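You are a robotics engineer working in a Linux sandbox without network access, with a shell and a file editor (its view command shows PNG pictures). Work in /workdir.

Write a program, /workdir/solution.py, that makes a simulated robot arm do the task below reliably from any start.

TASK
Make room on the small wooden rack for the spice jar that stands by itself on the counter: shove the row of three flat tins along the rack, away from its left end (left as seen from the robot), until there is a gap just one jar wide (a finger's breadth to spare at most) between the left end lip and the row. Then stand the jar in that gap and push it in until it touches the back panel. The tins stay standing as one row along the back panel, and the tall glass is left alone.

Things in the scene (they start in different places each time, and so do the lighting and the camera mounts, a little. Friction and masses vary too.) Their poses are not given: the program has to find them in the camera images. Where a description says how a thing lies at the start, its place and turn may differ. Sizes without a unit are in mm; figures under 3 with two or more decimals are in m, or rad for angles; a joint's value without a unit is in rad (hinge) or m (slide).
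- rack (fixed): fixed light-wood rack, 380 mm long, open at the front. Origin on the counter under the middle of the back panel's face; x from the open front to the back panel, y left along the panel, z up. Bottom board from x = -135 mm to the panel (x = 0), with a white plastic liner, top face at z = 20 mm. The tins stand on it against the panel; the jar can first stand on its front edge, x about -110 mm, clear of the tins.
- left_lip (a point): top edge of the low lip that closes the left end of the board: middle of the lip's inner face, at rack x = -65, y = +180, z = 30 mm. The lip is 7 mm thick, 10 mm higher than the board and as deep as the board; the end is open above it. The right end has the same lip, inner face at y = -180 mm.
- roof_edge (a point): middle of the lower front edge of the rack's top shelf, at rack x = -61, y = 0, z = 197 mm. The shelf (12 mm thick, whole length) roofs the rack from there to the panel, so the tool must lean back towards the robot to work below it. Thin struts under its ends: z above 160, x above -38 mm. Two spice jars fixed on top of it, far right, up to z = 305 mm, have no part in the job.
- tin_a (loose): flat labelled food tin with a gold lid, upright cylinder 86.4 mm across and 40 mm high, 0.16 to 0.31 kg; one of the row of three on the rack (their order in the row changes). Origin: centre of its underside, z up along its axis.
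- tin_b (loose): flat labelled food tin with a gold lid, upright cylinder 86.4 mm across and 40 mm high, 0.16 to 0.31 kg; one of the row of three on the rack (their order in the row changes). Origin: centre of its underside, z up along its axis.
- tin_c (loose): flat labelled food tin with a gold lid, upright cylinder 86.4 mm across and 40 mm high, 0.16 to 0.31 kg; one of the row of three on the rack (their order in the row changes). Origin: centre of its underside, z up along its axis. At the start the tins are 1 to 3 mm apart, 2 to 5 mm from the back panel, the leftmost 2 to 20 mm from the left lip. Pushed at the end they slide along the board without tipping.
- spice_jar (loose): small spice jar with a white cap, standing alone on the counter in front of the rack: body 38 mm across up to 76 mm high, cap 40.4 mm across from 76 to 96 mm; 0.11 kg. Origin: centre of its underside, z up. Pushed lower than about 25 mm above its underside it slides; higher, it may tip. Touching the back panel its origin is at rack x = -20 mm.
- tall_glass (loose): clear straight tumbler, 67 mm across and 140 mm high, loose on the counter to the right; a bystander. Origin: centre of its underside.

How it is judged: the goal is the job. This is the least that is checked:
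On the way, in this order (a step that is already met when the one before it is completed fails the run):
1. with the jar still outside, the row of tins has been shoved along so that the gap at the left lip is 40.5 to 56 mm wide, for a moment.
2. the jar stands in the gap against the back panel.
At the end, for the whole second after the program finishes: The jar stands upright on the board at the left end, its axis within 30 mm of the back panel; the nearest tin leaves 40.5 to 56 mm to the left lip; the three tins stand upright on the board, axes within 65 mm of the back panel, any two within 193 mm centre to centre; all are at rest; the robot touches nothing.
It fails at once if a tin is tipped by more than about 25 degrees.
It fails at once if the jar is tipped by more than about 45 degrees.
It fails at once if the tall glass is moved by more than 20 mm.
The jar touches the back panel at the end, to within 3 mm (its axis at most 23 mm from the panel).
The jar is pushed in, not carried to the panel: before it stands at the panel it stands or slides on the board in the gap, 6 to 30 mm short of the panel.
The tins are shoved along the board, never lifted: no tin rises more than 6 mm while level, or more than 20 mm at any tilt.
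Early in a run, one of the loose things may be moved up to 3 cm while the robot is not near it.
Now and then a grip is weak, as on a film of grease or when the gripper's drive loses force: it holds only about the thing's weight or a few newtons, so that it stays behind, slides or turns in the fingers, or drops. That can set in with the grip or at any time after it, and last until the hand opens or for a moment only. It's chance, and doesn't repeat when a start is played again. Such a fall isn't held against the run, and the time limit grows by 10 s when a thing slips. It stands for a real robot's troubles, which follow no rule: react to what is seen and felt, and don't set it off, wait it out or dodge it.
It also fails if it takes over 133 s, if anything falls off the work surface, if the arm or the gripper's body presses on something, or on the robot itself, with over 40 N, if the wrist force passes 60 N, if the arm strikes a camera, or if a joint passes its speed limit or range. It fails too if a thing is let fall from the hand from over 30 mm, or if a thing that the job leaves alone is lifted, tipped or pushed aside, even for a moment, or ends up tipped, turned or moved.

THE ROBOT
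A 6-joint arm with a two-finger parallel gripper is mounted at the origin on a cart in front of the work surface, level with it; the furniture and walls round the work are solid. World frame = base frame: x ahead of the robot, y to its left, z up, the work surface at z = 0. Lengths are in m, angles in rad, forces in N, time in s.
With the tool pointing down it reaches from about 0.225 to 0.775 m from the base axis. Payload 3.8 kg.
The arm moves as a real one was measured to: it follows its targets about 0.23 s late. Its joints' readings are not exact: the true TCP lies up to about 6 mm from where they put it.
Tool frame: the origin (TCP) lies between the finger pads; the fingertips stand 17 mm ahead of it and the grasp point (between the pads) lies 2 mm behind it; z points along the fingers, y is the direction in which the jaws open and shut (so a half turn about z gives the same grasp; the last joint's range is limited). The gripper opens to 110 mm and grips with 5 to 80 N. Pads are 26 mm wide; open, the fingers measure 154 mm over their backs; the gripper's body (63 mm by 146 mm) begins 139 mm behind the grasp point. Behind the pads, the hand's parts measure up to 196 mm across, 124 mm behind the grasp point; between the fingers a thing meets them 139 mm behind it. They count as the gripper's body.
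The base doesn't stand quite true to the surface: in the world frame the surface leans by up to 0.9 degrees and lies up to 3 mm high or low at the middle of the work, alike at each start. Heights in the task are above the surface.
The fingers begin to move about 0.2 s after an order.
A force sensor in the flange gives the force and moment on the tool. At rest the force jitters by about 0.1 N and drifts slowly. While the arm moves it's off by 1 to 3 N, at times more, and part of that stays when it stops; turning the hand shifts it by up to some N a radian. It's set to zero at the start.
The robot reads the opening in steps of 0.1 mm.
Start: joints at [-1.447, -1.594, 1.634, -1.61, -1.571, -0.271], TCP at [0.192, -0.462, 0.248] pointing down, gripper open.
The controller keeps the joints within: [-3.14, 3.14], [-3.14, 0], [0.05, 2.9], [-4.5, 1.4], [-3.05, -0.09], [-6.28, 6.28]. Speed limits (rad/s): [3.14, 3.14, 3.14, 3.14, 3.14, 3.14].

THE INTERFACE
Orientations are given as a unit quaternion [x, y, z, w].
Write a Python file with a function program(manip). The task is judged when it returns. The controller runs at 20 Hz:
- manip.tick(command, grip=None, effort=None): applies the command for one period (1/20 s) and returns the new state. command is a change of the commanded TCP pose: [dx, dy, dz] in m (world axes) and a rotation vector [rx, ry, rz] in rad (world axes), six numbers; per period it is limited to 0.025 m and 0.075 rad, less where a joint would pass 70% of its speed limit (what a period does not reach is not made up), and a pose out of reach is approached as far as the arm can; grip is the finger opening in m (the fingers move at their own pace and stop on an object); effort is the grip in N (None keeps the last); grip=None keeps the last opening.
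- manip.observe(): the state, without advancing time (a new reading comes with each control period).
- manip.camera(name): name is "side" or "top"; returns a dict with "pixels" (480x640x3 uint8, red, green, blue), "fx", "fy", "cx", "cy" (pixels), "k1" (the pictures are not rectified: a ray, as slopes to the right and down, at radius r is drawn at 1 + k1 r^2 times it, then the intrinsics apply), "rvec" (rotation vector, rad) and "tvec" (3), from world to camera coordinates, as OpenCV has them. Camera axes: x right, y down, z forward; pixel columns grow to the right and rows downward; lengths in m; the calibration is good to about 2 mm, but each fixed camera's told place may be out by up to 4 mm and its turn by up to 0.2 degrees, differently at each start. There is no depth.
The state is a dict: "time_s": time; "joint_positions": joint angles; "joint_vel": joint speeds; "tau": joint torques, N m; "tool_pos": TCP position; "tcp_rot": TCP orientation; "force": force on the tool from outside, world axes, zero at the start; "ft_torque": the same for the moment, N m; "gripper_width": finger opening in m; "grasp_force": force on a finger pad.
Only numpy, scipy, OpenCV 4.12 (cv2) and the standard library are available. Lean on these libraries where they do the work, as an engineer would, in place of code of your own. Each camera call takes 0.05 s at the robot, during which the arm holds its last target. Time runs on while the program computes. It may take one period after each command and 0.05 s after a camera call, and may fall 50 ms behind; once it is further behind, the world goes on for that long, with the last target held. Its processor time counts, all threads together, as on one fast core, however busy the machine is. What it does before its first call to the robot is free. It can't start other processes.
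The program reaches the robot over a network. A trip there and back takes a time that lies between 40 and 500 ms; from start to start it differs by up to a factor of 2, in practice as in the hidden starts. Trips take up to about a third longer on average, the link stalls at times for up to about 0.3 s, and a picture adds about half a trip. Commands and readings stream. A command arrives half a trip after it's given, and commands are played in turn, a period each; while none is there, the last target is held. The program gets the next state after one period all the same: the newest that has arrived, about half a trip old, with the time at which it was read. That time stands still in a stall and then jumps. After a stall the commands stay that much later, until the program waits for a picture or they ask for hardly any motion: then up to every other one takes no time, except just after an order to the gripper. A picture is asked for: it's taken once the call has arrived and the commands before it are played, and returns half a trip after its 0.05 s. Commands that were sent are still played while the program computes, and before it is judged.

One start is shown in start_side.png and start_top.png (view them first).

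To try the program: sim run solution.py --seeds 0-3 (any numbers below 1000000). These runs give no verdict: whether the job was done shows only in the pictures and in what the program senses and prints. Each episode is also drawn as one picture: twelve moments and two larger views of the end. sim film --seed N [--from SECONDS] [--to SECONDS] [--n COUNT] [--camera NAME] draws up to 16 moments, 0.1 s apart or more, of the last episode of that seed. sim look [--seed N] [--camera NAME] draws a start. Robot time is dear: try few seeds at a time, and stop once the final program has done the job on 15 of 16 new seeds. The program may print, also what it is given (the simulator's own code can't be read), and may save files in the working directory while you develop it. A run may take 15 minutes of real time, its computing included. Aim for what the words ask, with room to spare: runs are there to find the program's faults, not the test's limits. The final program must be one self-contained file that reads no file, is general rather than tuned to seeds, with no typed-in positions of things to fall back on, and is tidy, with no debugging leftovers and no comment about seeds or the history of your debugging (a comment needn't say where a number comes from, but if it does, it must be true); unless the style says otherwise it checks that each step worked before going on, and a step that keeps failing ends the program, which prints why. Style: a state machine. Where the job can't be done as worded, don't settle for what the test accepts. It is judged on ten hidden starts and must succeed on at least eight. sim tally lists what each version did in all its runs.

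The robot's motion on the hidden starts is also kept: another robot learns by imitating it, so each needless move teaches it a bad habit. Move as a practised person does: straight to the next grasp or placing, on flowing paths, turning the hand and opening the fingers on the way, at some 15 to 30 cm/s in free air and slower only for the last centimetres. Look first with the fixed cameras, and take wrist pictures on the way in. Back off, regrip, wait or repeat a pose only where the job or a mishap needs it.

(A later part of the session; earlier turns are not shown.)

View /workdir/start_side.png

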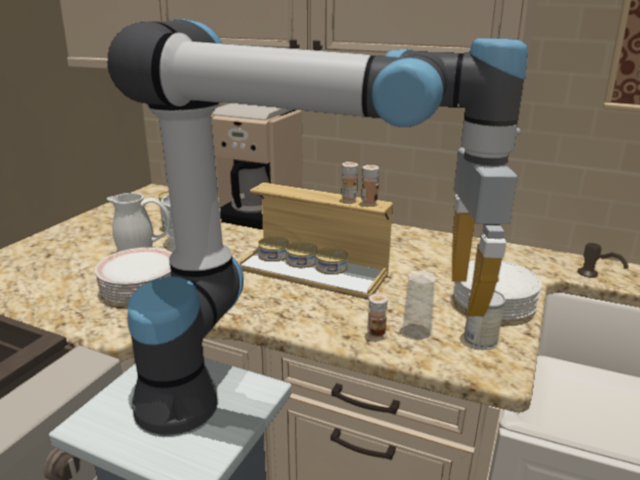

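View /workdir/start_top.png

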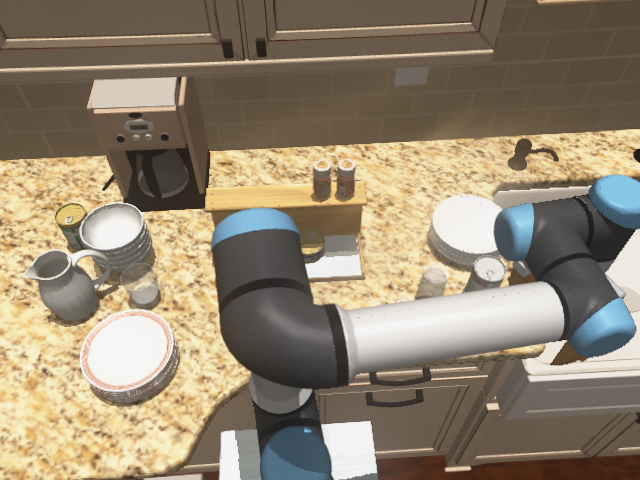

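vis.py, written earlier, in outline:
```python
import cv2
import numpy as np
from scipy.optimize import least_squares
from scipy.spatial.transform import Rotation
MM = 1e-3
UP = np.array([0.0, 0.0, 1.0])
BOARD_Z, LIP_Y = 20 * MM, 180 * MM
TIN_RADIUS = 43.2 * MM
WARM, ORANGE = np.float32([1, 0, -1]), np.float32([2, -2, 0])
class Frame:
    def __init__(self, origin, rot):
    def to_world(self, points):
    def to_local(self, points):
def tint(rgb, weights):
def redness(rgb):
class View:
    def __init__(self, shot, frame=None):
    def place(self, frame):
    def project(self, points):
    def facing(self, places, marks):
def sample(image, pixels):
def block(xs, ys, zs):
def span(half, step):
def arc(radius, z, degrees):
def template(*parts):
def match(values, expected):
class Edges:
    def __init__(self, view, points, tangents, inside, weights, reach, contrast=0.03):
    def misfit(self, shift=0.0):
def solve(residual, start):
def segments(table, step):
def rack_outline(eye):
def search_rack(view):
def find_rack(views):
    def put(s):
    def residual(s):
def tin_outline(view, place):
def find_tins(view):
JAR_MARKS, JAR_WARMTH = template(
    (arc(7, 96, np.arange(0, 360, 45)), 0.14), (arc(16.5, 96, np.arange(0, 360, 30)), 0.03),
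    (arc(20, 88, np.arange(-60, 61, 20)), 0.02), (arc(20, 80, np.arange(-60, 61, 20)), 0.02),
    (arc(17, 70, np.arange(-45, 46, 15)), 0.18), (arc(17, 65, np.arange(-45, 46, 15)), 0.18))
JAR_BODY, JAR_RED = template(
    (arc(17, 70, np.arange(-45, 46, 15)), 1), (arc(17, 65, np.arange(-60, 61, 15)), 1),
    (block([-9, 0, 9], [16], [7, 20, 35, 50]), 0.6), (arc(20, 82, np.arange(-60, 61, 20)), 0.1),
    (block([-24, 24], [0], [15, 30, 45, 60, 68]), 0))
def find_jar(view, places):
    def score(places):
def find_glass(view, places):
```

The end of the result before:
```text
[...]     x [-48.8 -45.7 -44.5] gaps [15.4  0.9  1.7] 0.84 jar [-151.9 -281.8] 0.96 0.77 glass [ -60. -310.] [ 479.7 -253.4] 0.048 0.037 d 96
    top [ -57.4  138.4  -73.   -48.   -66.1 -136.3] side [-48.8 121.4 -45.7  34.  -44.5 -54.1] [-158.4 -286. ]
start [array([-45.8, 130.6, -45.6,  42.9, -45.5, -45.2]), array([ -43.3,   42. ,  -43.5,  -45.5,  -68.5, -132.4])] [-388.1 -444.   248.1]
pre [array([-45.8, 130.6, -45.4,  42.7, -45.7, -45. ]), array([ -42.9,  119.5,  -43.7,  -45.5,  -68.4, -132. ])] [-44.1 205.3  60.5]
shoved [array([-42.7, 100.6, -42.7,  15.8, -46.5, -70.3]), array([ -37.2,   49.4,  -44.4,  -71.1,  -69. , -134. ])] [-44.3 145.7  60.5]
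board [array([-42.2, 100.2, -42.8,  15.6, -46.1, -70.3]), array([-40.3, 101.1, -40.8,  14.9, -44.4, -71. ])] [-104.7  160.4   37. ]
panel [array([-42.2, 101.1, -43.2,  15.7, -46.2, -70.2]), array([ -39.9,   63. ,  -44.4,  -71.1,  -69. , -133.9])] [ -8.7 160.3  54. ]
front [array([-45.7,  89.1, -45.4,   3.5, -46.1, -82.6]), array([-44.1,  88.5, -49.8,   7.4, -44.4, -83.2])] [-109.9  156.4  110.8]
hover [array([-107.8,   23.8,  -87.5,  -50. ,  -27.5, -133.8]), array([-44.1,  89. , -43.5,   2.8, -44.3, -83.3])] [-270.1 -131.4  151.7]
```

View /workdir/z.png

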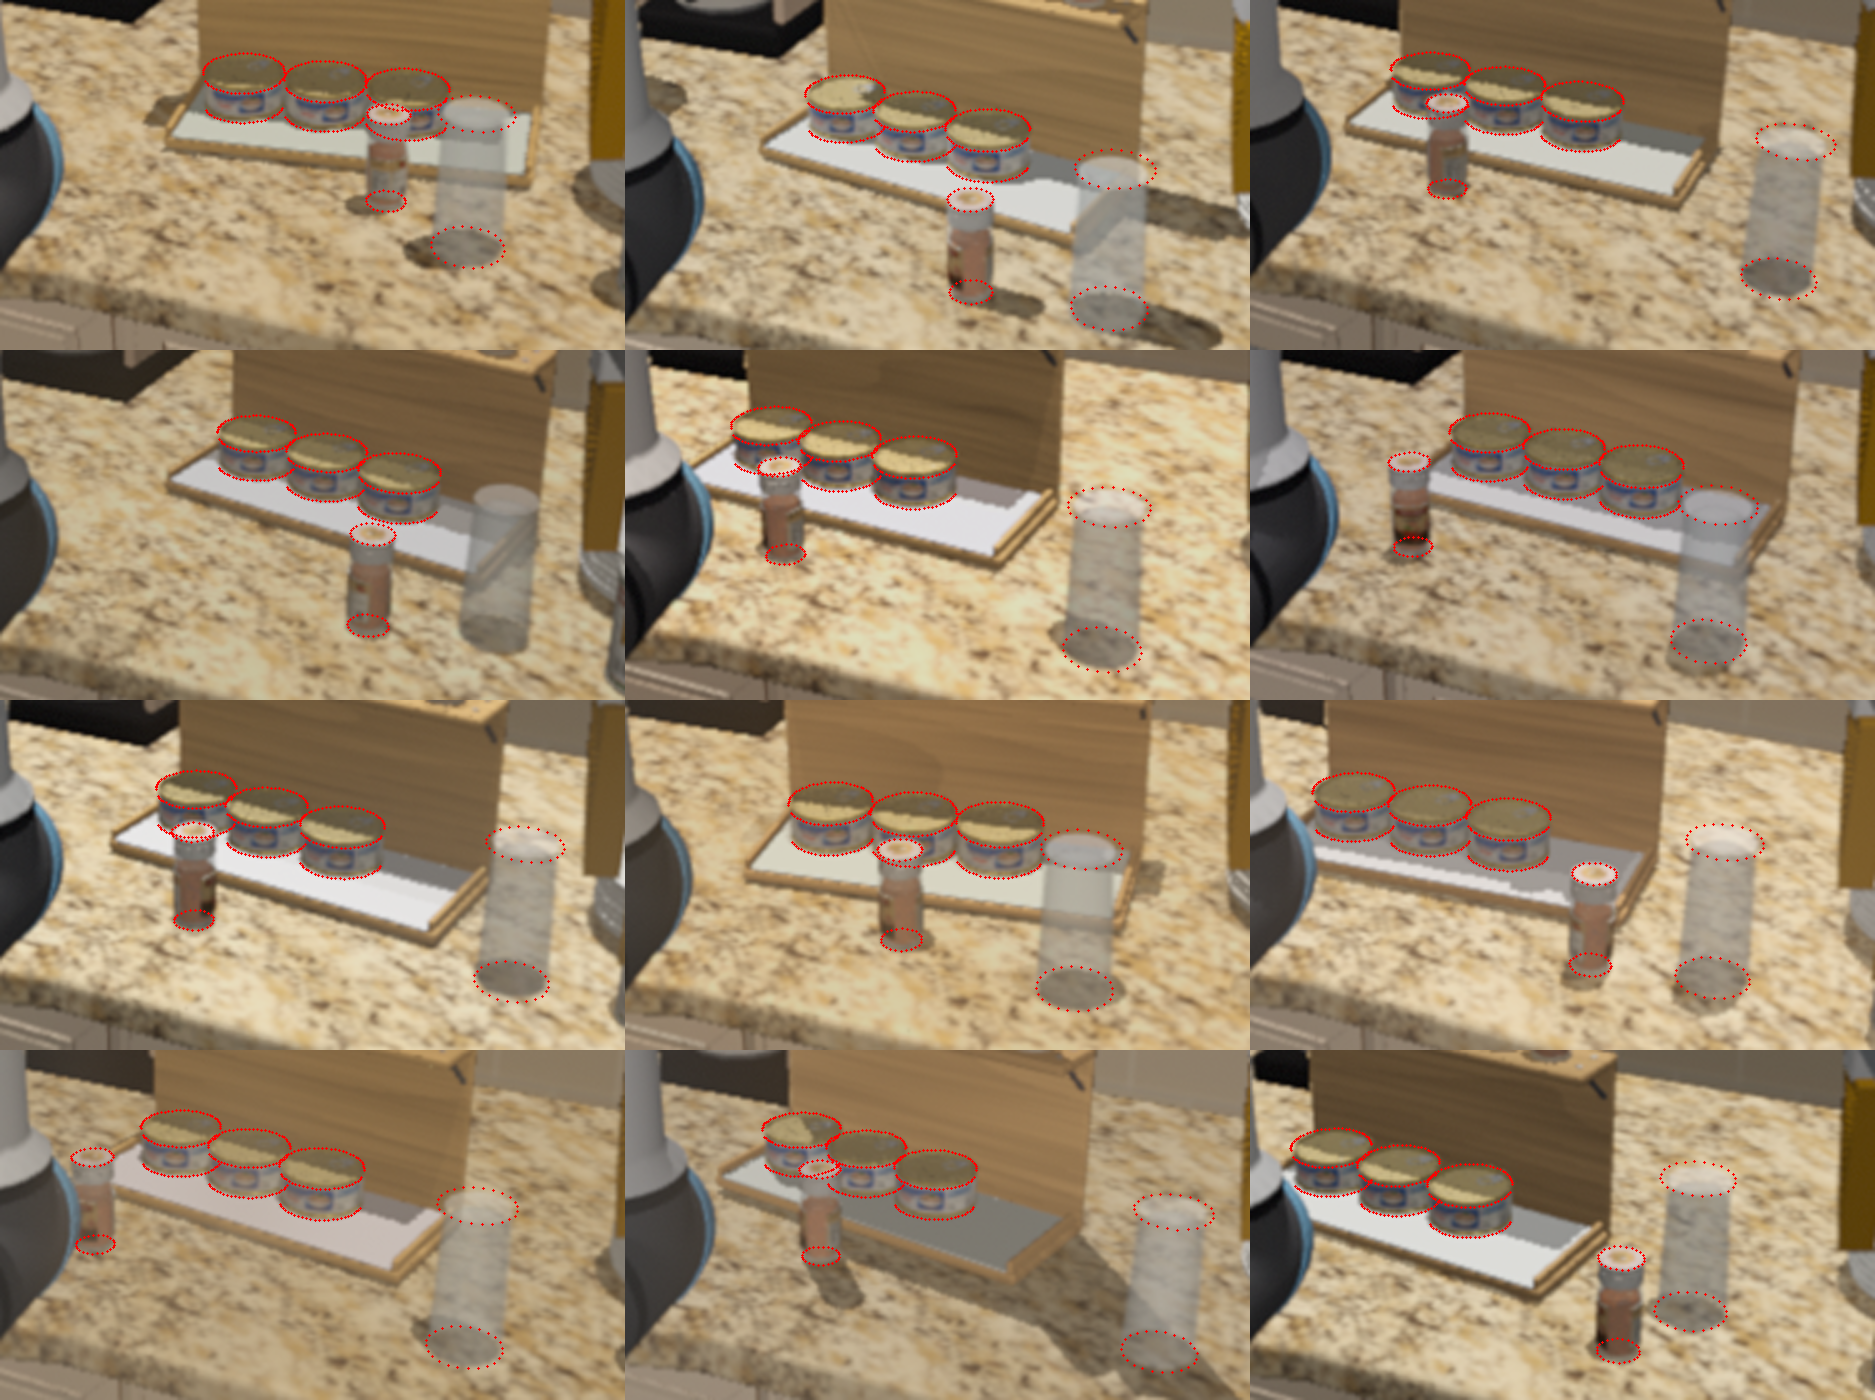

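```bash
cd /workdir; cat >> vis.py <<'E'

def finger_outline(view, tool, width, S):
    """silhouette"""
    tipw, tipt, midw, midt = S
    points, tangents, inside = [], [], []
    fingers = [np.vstack([block([-w, w], side * (width / MM / 2 + np.array([0, t])), [z])
                          for w, t, z in ((tipw, tipt, 17), (midw, midt, -40))]) for side in (-1, 1)]
    if width < 0.005:
        fingers = [np.vstack(fingers)]
    table = []
    for corners in fingers:
        placed = tool.to_world(corners)
        hull = cv2.convexHull(view.project(placed).astype(np.float32), returnPoints=False).ravel()
        for i, j in zip(hull, np.roll(hull, 1)):
            if max(corners[i, 2], corners[j, 2]) > 0:
                a, b = placed[i], placed[j]
                table.append(((0.9 * a + 0.1 * b) / MM, (0.1 * a + 0.9 * b) / MM, (placed.mean(0) - a) / 0.03))
    return segments(table, 3)

def tool_frame(state, rack):
    return Frame(rack.to_local(state["tool_pos"]), rack.rot.T @ Rotation.from_quat(state["tcp_rot"]).as_matrix())

def find_fingers(view, tool, width, S):
    shift = np.zeros(3)
    for reach in (8, 3, 2):
        points, tangents, inside = finger_outline(view, Frame(tool.origin + shift, tool.rot), width, S)
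        edges = Edges(view, points, tangents, inside, WARM, reach, 0.08)
        shift = shift + solve(lambda s: np.r_[edges.misfit(s), (shift + s) / 0.02], np.zeros(3))
    return shift, edges
E
cat > t8.py <<'E'
from vis import *
import pickle,time
np.set_printoptions(precision=1,suppress=True,linewidth=200)
items=[]
for sd in range(0,13,2):
    s,a,b=pickle.load(open(f'data/s{sd}.pkl','rb'))
    V=[View(a),View(b)];rack,fr,st=find_rack(V);items.append((sd,V[0],tool_frame(s,rack),s['gripper_width']))
st,shots,log=pickle.load(open('data/p1.pkl','rb'))
rack,fr,st=find_rack([View(shots['start'][1]),View(shots['start'][2])])
for n,(s,a,b) in list(shots.items())[1:]: items.append((n,View(a,fr[0]),tool_frame(s,rack),s['gripper_width']))
from scipy.optimize import minimize
def cost(S):
    c=0
    for n,v,t,w in items:
        sh,e=find_fingers(v,t,w,S); c+=(np.sum(e.misfit()**2)+(~e.good).sum()*.8)/len(e.good)
    return c
r=minimize(cost,[12,3,13,20],method='Nelder-Mead',options=dict(maxfev=90,initial_simplex=np.array([12,3,13,20])+np.vstack([np.zeros(4),-2*np.eye(4)])));S=r.x;print(S,r.fun)
ims=[]
for n,v,t,w in items:
    sh,e=find_fingers(v,t,w,S);print(n,sh*1e3,e.good.mean().round(2),np.std(e.misfit()).round(2))
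    o=v.project(t.origin).astype(int)-[35,45];k=6
    im=cv2.resize(v.rgb[o[1]:o[1]+75,o[0]:o[0]+70,::-1].astype(np.uint8),None,fx=k,fy=k,interpolation=cv2.INTER_CUBIC)
    for q in v.project(finger_outline(v,Frame(t.origin+sh,t.rot),w,S)[0]): cv2.circle(im,tuple(((q-o+.5)*k-.5).round().astype(int)),2,(255,0,0),-1)
    ims.append(im)
ims=ims[-8:];cv2.imwrite('z.png',np.vstack([np.hstack(ims[:4]),np.hstack(ims[4:])]))
E
OMP_NUM_THREADS=1 python3 t8.py
```

View /workdir/z.png

```text
[11.1 -2.2 11.2 31.4] 1.3698612601179905
0 [-36.4  -7.3  25. ] 1.0 0.35
2 [-38.1  -5.3  27.3] 1.0 0.31
4 [-42.9  -8.1  26.4] 1.0 0.31
6 [-34.8  -1.   25.1] 1.0 0.29
8 [-37.1   1.4  25.9] 1.0 0.29
10 [-40.1  -2.2  26.4] 1.0 0.29
12 [-39.9  -4.4  28.4] 1.0 0.36
pre [-4.5  7.5  4.1] 1.0 0.16
shoved [-4.2  7.   3.8] 1.0 0.2
board [-4.4  6.7  4.5] 1.0 0.31
panel [-4.7  7.3  4. ] 1.0 0.34
front [-12.6  -0.6   7.5] 0.96 0.43
hover [-24.5  -8.8  19. ] 0.95 0.32
```

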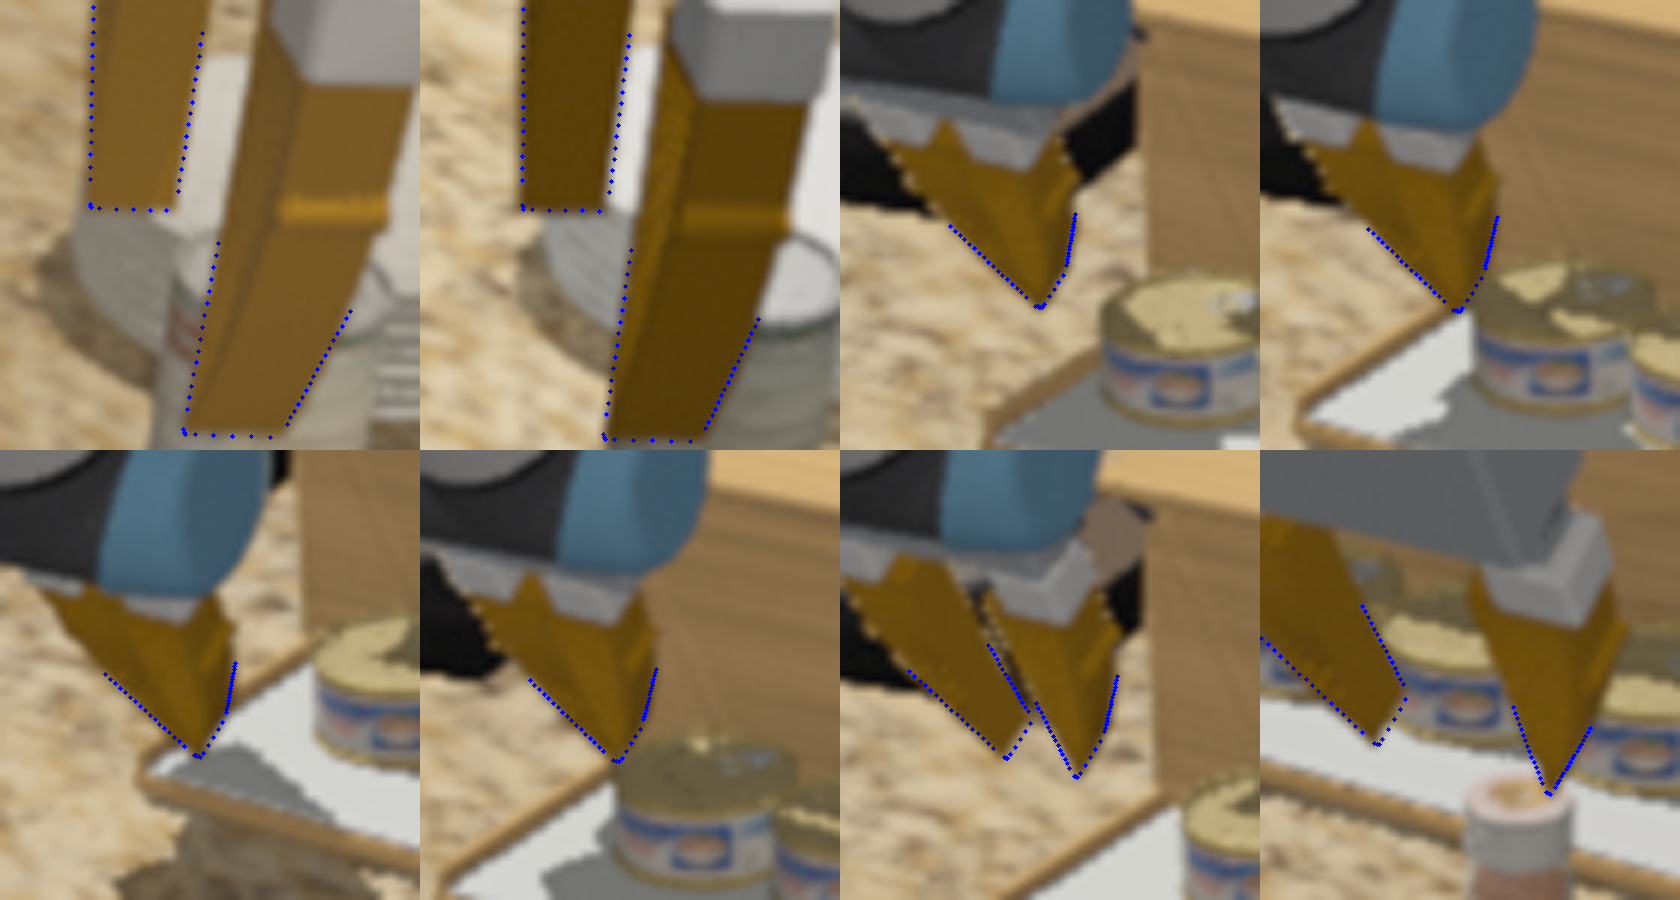

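```bash
cd /workdir; python3 - <<'E'
s=open('vis.py').read()
s=s.replace("tipw, tipt, midw, midt = S","tipw, tipt, midw, midt, tipi, midi = S").replace("np.array([0, t])","np.array([i, t])").replace("for w, t, z in ((tipw, tipt, 17), (midw, midt, -40))","for w, i, t, z in ((tipw, tipi, tipt, 17), (midw, midi, midt, -40))")
s=s.replace("""    shift = np.zeros(3)
    for reach in (8""","""    shift = np.zeros(3)
    across = np.linalg.svd([tool.origin - view.eye])[2][1:]
    for reach in (8""").replace("solve(lambda s: np.r_[edges.misfit(s), (shift + s) / 0.02], np.zeros(3))","solve(lambda s: edges.misfit(s @ across), np.zeros(2)) @ across")
open('vis.py','w').write(s)
s=open('t8.py').read()
s=s.replace("[12,3,13,20]","[12,2,12,30,0,0]").replace("np.zeros(4),-2*np.eye(4)","np.zeros(6),1.5*np.eye(6)").replace("maxfev=90","maxfev=200")
open('t8.py','w').write(s)
E
OMP_NUM_THREADS=1 python3 t8.py
cat > t9.py <<'E'
from vis import *
import pickle
from scipy.optimize import least_squares
acc=[]
for sd in (0,1,2,4,8,9,12):
    s,a,b=pickle.load(open(f'data/s{sd}.pkl','rb'))
    V=[View(a),View(b)];rack,fr,st=find_rack(V)
    jar=find_jar(V[0],block(np.arange(-340,-145,5),span(380,4),[0]))[0]
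    # logo centroid in both views
    px=[]
    for v in V:
        c=v.project(jar+[0,0,.096]) if v is V[0] else v.project(find_jar(v,jar+block(span(20,4),span(20,4),[0]))[0]+[0,0,.096])
        for _ in range(4):
            g=np.stack(np.meshgrid(span(5.5,.5),span(3 if v is V[0] else 5,.5)),-1);m=((g/g.max((0,1)))**2).sum(-1)<1
            w=np.clip(sample(tint(v.rgb,WARM),c+g)-.05,0,.06)*m;c=c+(g*w[...,None]).sum((0,1))/w.sum()
        px.append(c)
    r=least_squares(lambda p:np.r_[V[0].project(p)-px[0],V[1].project(p)-px[1]],jar+[0,0,.096]);print(sd,(r.x*1e3).round(1),((r.x-jar)*1e3).round(1),r.fun.round(1))
    p=r.x-[0,0,.096];row=[]
    for v in V:
        X,Z=np.meshgrid(span(30,.5),np.arange(125,-15,-.5));P=v.facing(p,np.stack([X,np.sqrt(np.maximum(19**2-X**2,0)),Z],-1).reshape(-1,3)*MM).reshape(*X.shape,3)
        im=sample(v.rgb,v.project(P));row+=[tint(im,WARM)*700+40,redness(im)*1500+80]
    acc.append(np.hstack(row))
m=np.mean(acc,0);im=cv2.resize(np.clip(m,0,255).astype(np.uint8),None,fx=3,fy=3)
for z in range(0,121,10): cv2.putText(im,'-%d'%z,(0,(125-z)*6+5),0,.5,255)
cv2.imwrite('z.png',im)
E
python3 t9.py
```

View /workdir/z.png

```text
[11.9 -0.6 12.6 32.4  4.7  5.8] 1.2700239429352784
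0 [1.1 3.6 3.7] 1.0 0.33
2 [1.  5.3 4. ] 1.0 0.33
4 [-0.1  3.5  1.5] 1.0 0.32
6 [1.7 4.7 4.1] 1.0 0.29
8 [1.9 0.8 3.2] 1.0 0.28
10 [0.6 7.3 4. ] 1.0 0.3
12 [1.  5.8 4. ] 1.0 0.36
pre [-3.6  9.7  6.8] 1.0 0.22
shoved [-2.9  9.3  6.6] 1.0 0.25
board [-3.   9.3  6.8] 1.0 0.27
panel [-3.1  9.8  6.9] 1.0 0.26
front [-3.4  8.4  5.7] 1.0 0.33
hover [-0.3  7.   6.2] 0.96 0.35
0 [-214.7  -51.8  102.1] [ -7.6  -5.  102.1] [ 0.1 -0.1 -0.1  0.1]
1 [-180.3  -51.8  101.4] [ -6.   -1.5 101.4] [ 0.2 -0.1 -0.1  0.1]
2 [-239.4 -135.4  101.1] [ -5.   -3.4 101.1] [-0.  0.  0. -0.]
4 [-242.2 -125.5   99.1] [-4.4 -1.7 99.1] [-0.1  0.   0.  -0. ]
8 [-189.9    6.5  100.3] [ -4.5  -1.9 100.3] [ 0.1 -0.1 -0.1  0.1]
9 [-196.5 -176.5   99.9] [-5.4 -1.  99.9] [ 0. -0. -0.  0.]
12 [-158.7 -285.4  101.6] [ -6.9  -3.6 101.6] [-0.1  0.1  0.1 -0.1]
```

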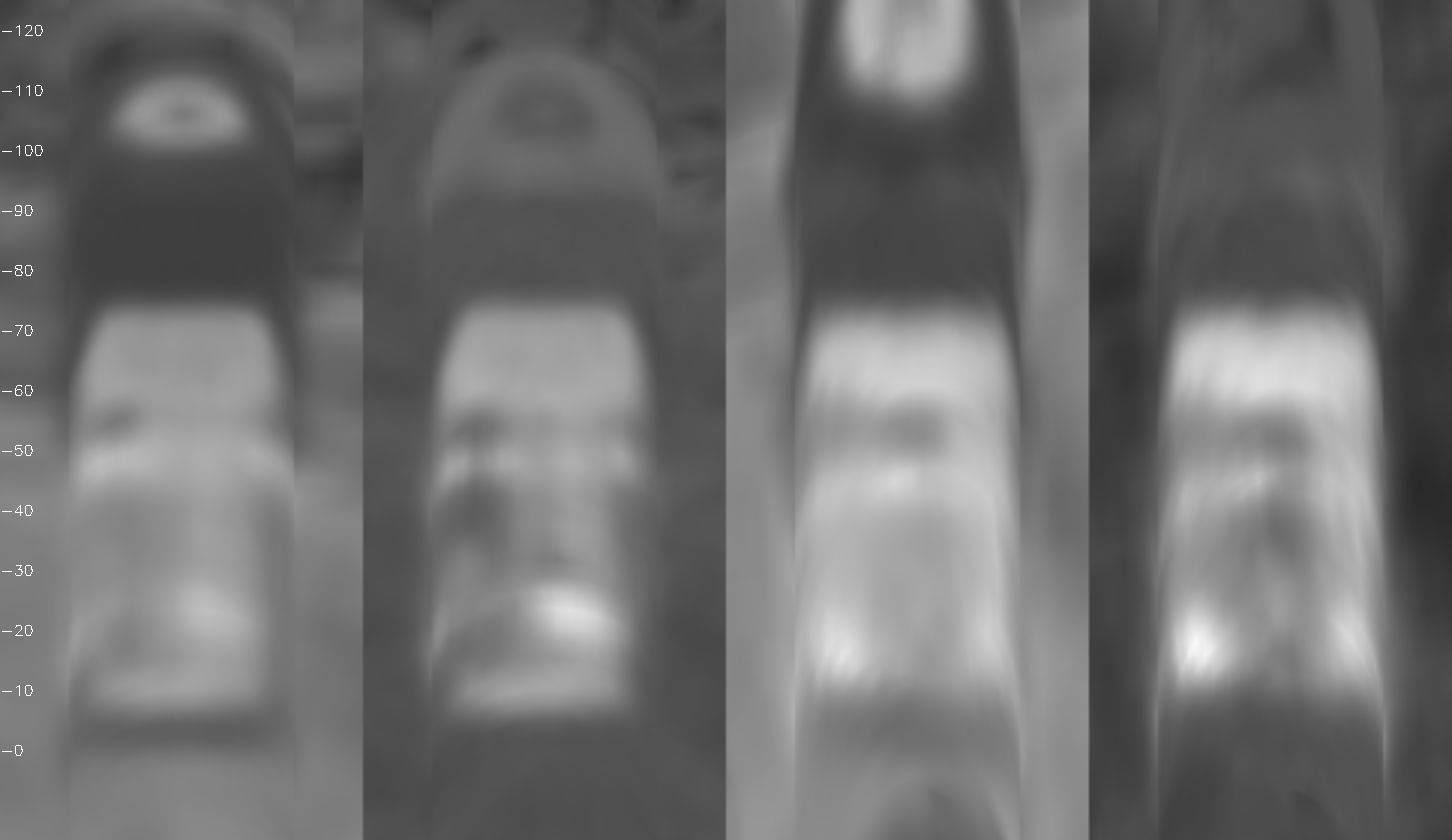

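```bash
cd /workdir; cat > t10.py <<'E'
from vis import *
import pickle
ims=[]
def box(xs,ys,zs):
    P=block(xs,ys,zs);return [(P[i],P[j]) for i in range(8) for j in range(i) if bin(i^j).count('1')==1]
st,shots,log=pickle.load(open('data/p1.pkl','rb'))
for s,a,b in [pickle.load(open(f'data/s{sd}.pkl','rb')) for sd in (2,8)]+[shots['hover']]:
    v=View(a);t=tool_frame(s,Frame(np.zeros(3),np.eye(3)));w=s['gripper_width']*500
    o=v.project(t.to_world([0,0,-.1])).astype(int)-[50,100];k=6
    im=cv2.resize(v.rgb[o[1]:o[1]+200,o[0]:o[0]+100,::-1].astype(np.uint8),None,fx=k,fy=k,interpolation=cv2.INTER_CUBIC)
    for p,q in box([-25,25],[-73,73],[-141,-213])+box([-13,13],[w,w+5],[17,-21])+box([-13,13],[-w,-w-5],[17,-21]):
        f=lambda p:tuple(((v.project(t.to_world(p))-o+.5)*k-.5).round().astype(int))
        cv2.line(im,f(p),f(q),(255,0,0),1)
    ims.append(im)
cv2.imwrite('z.png',np.hstack(ims))
E
python3 t10.py
```

View /workdir/z.png

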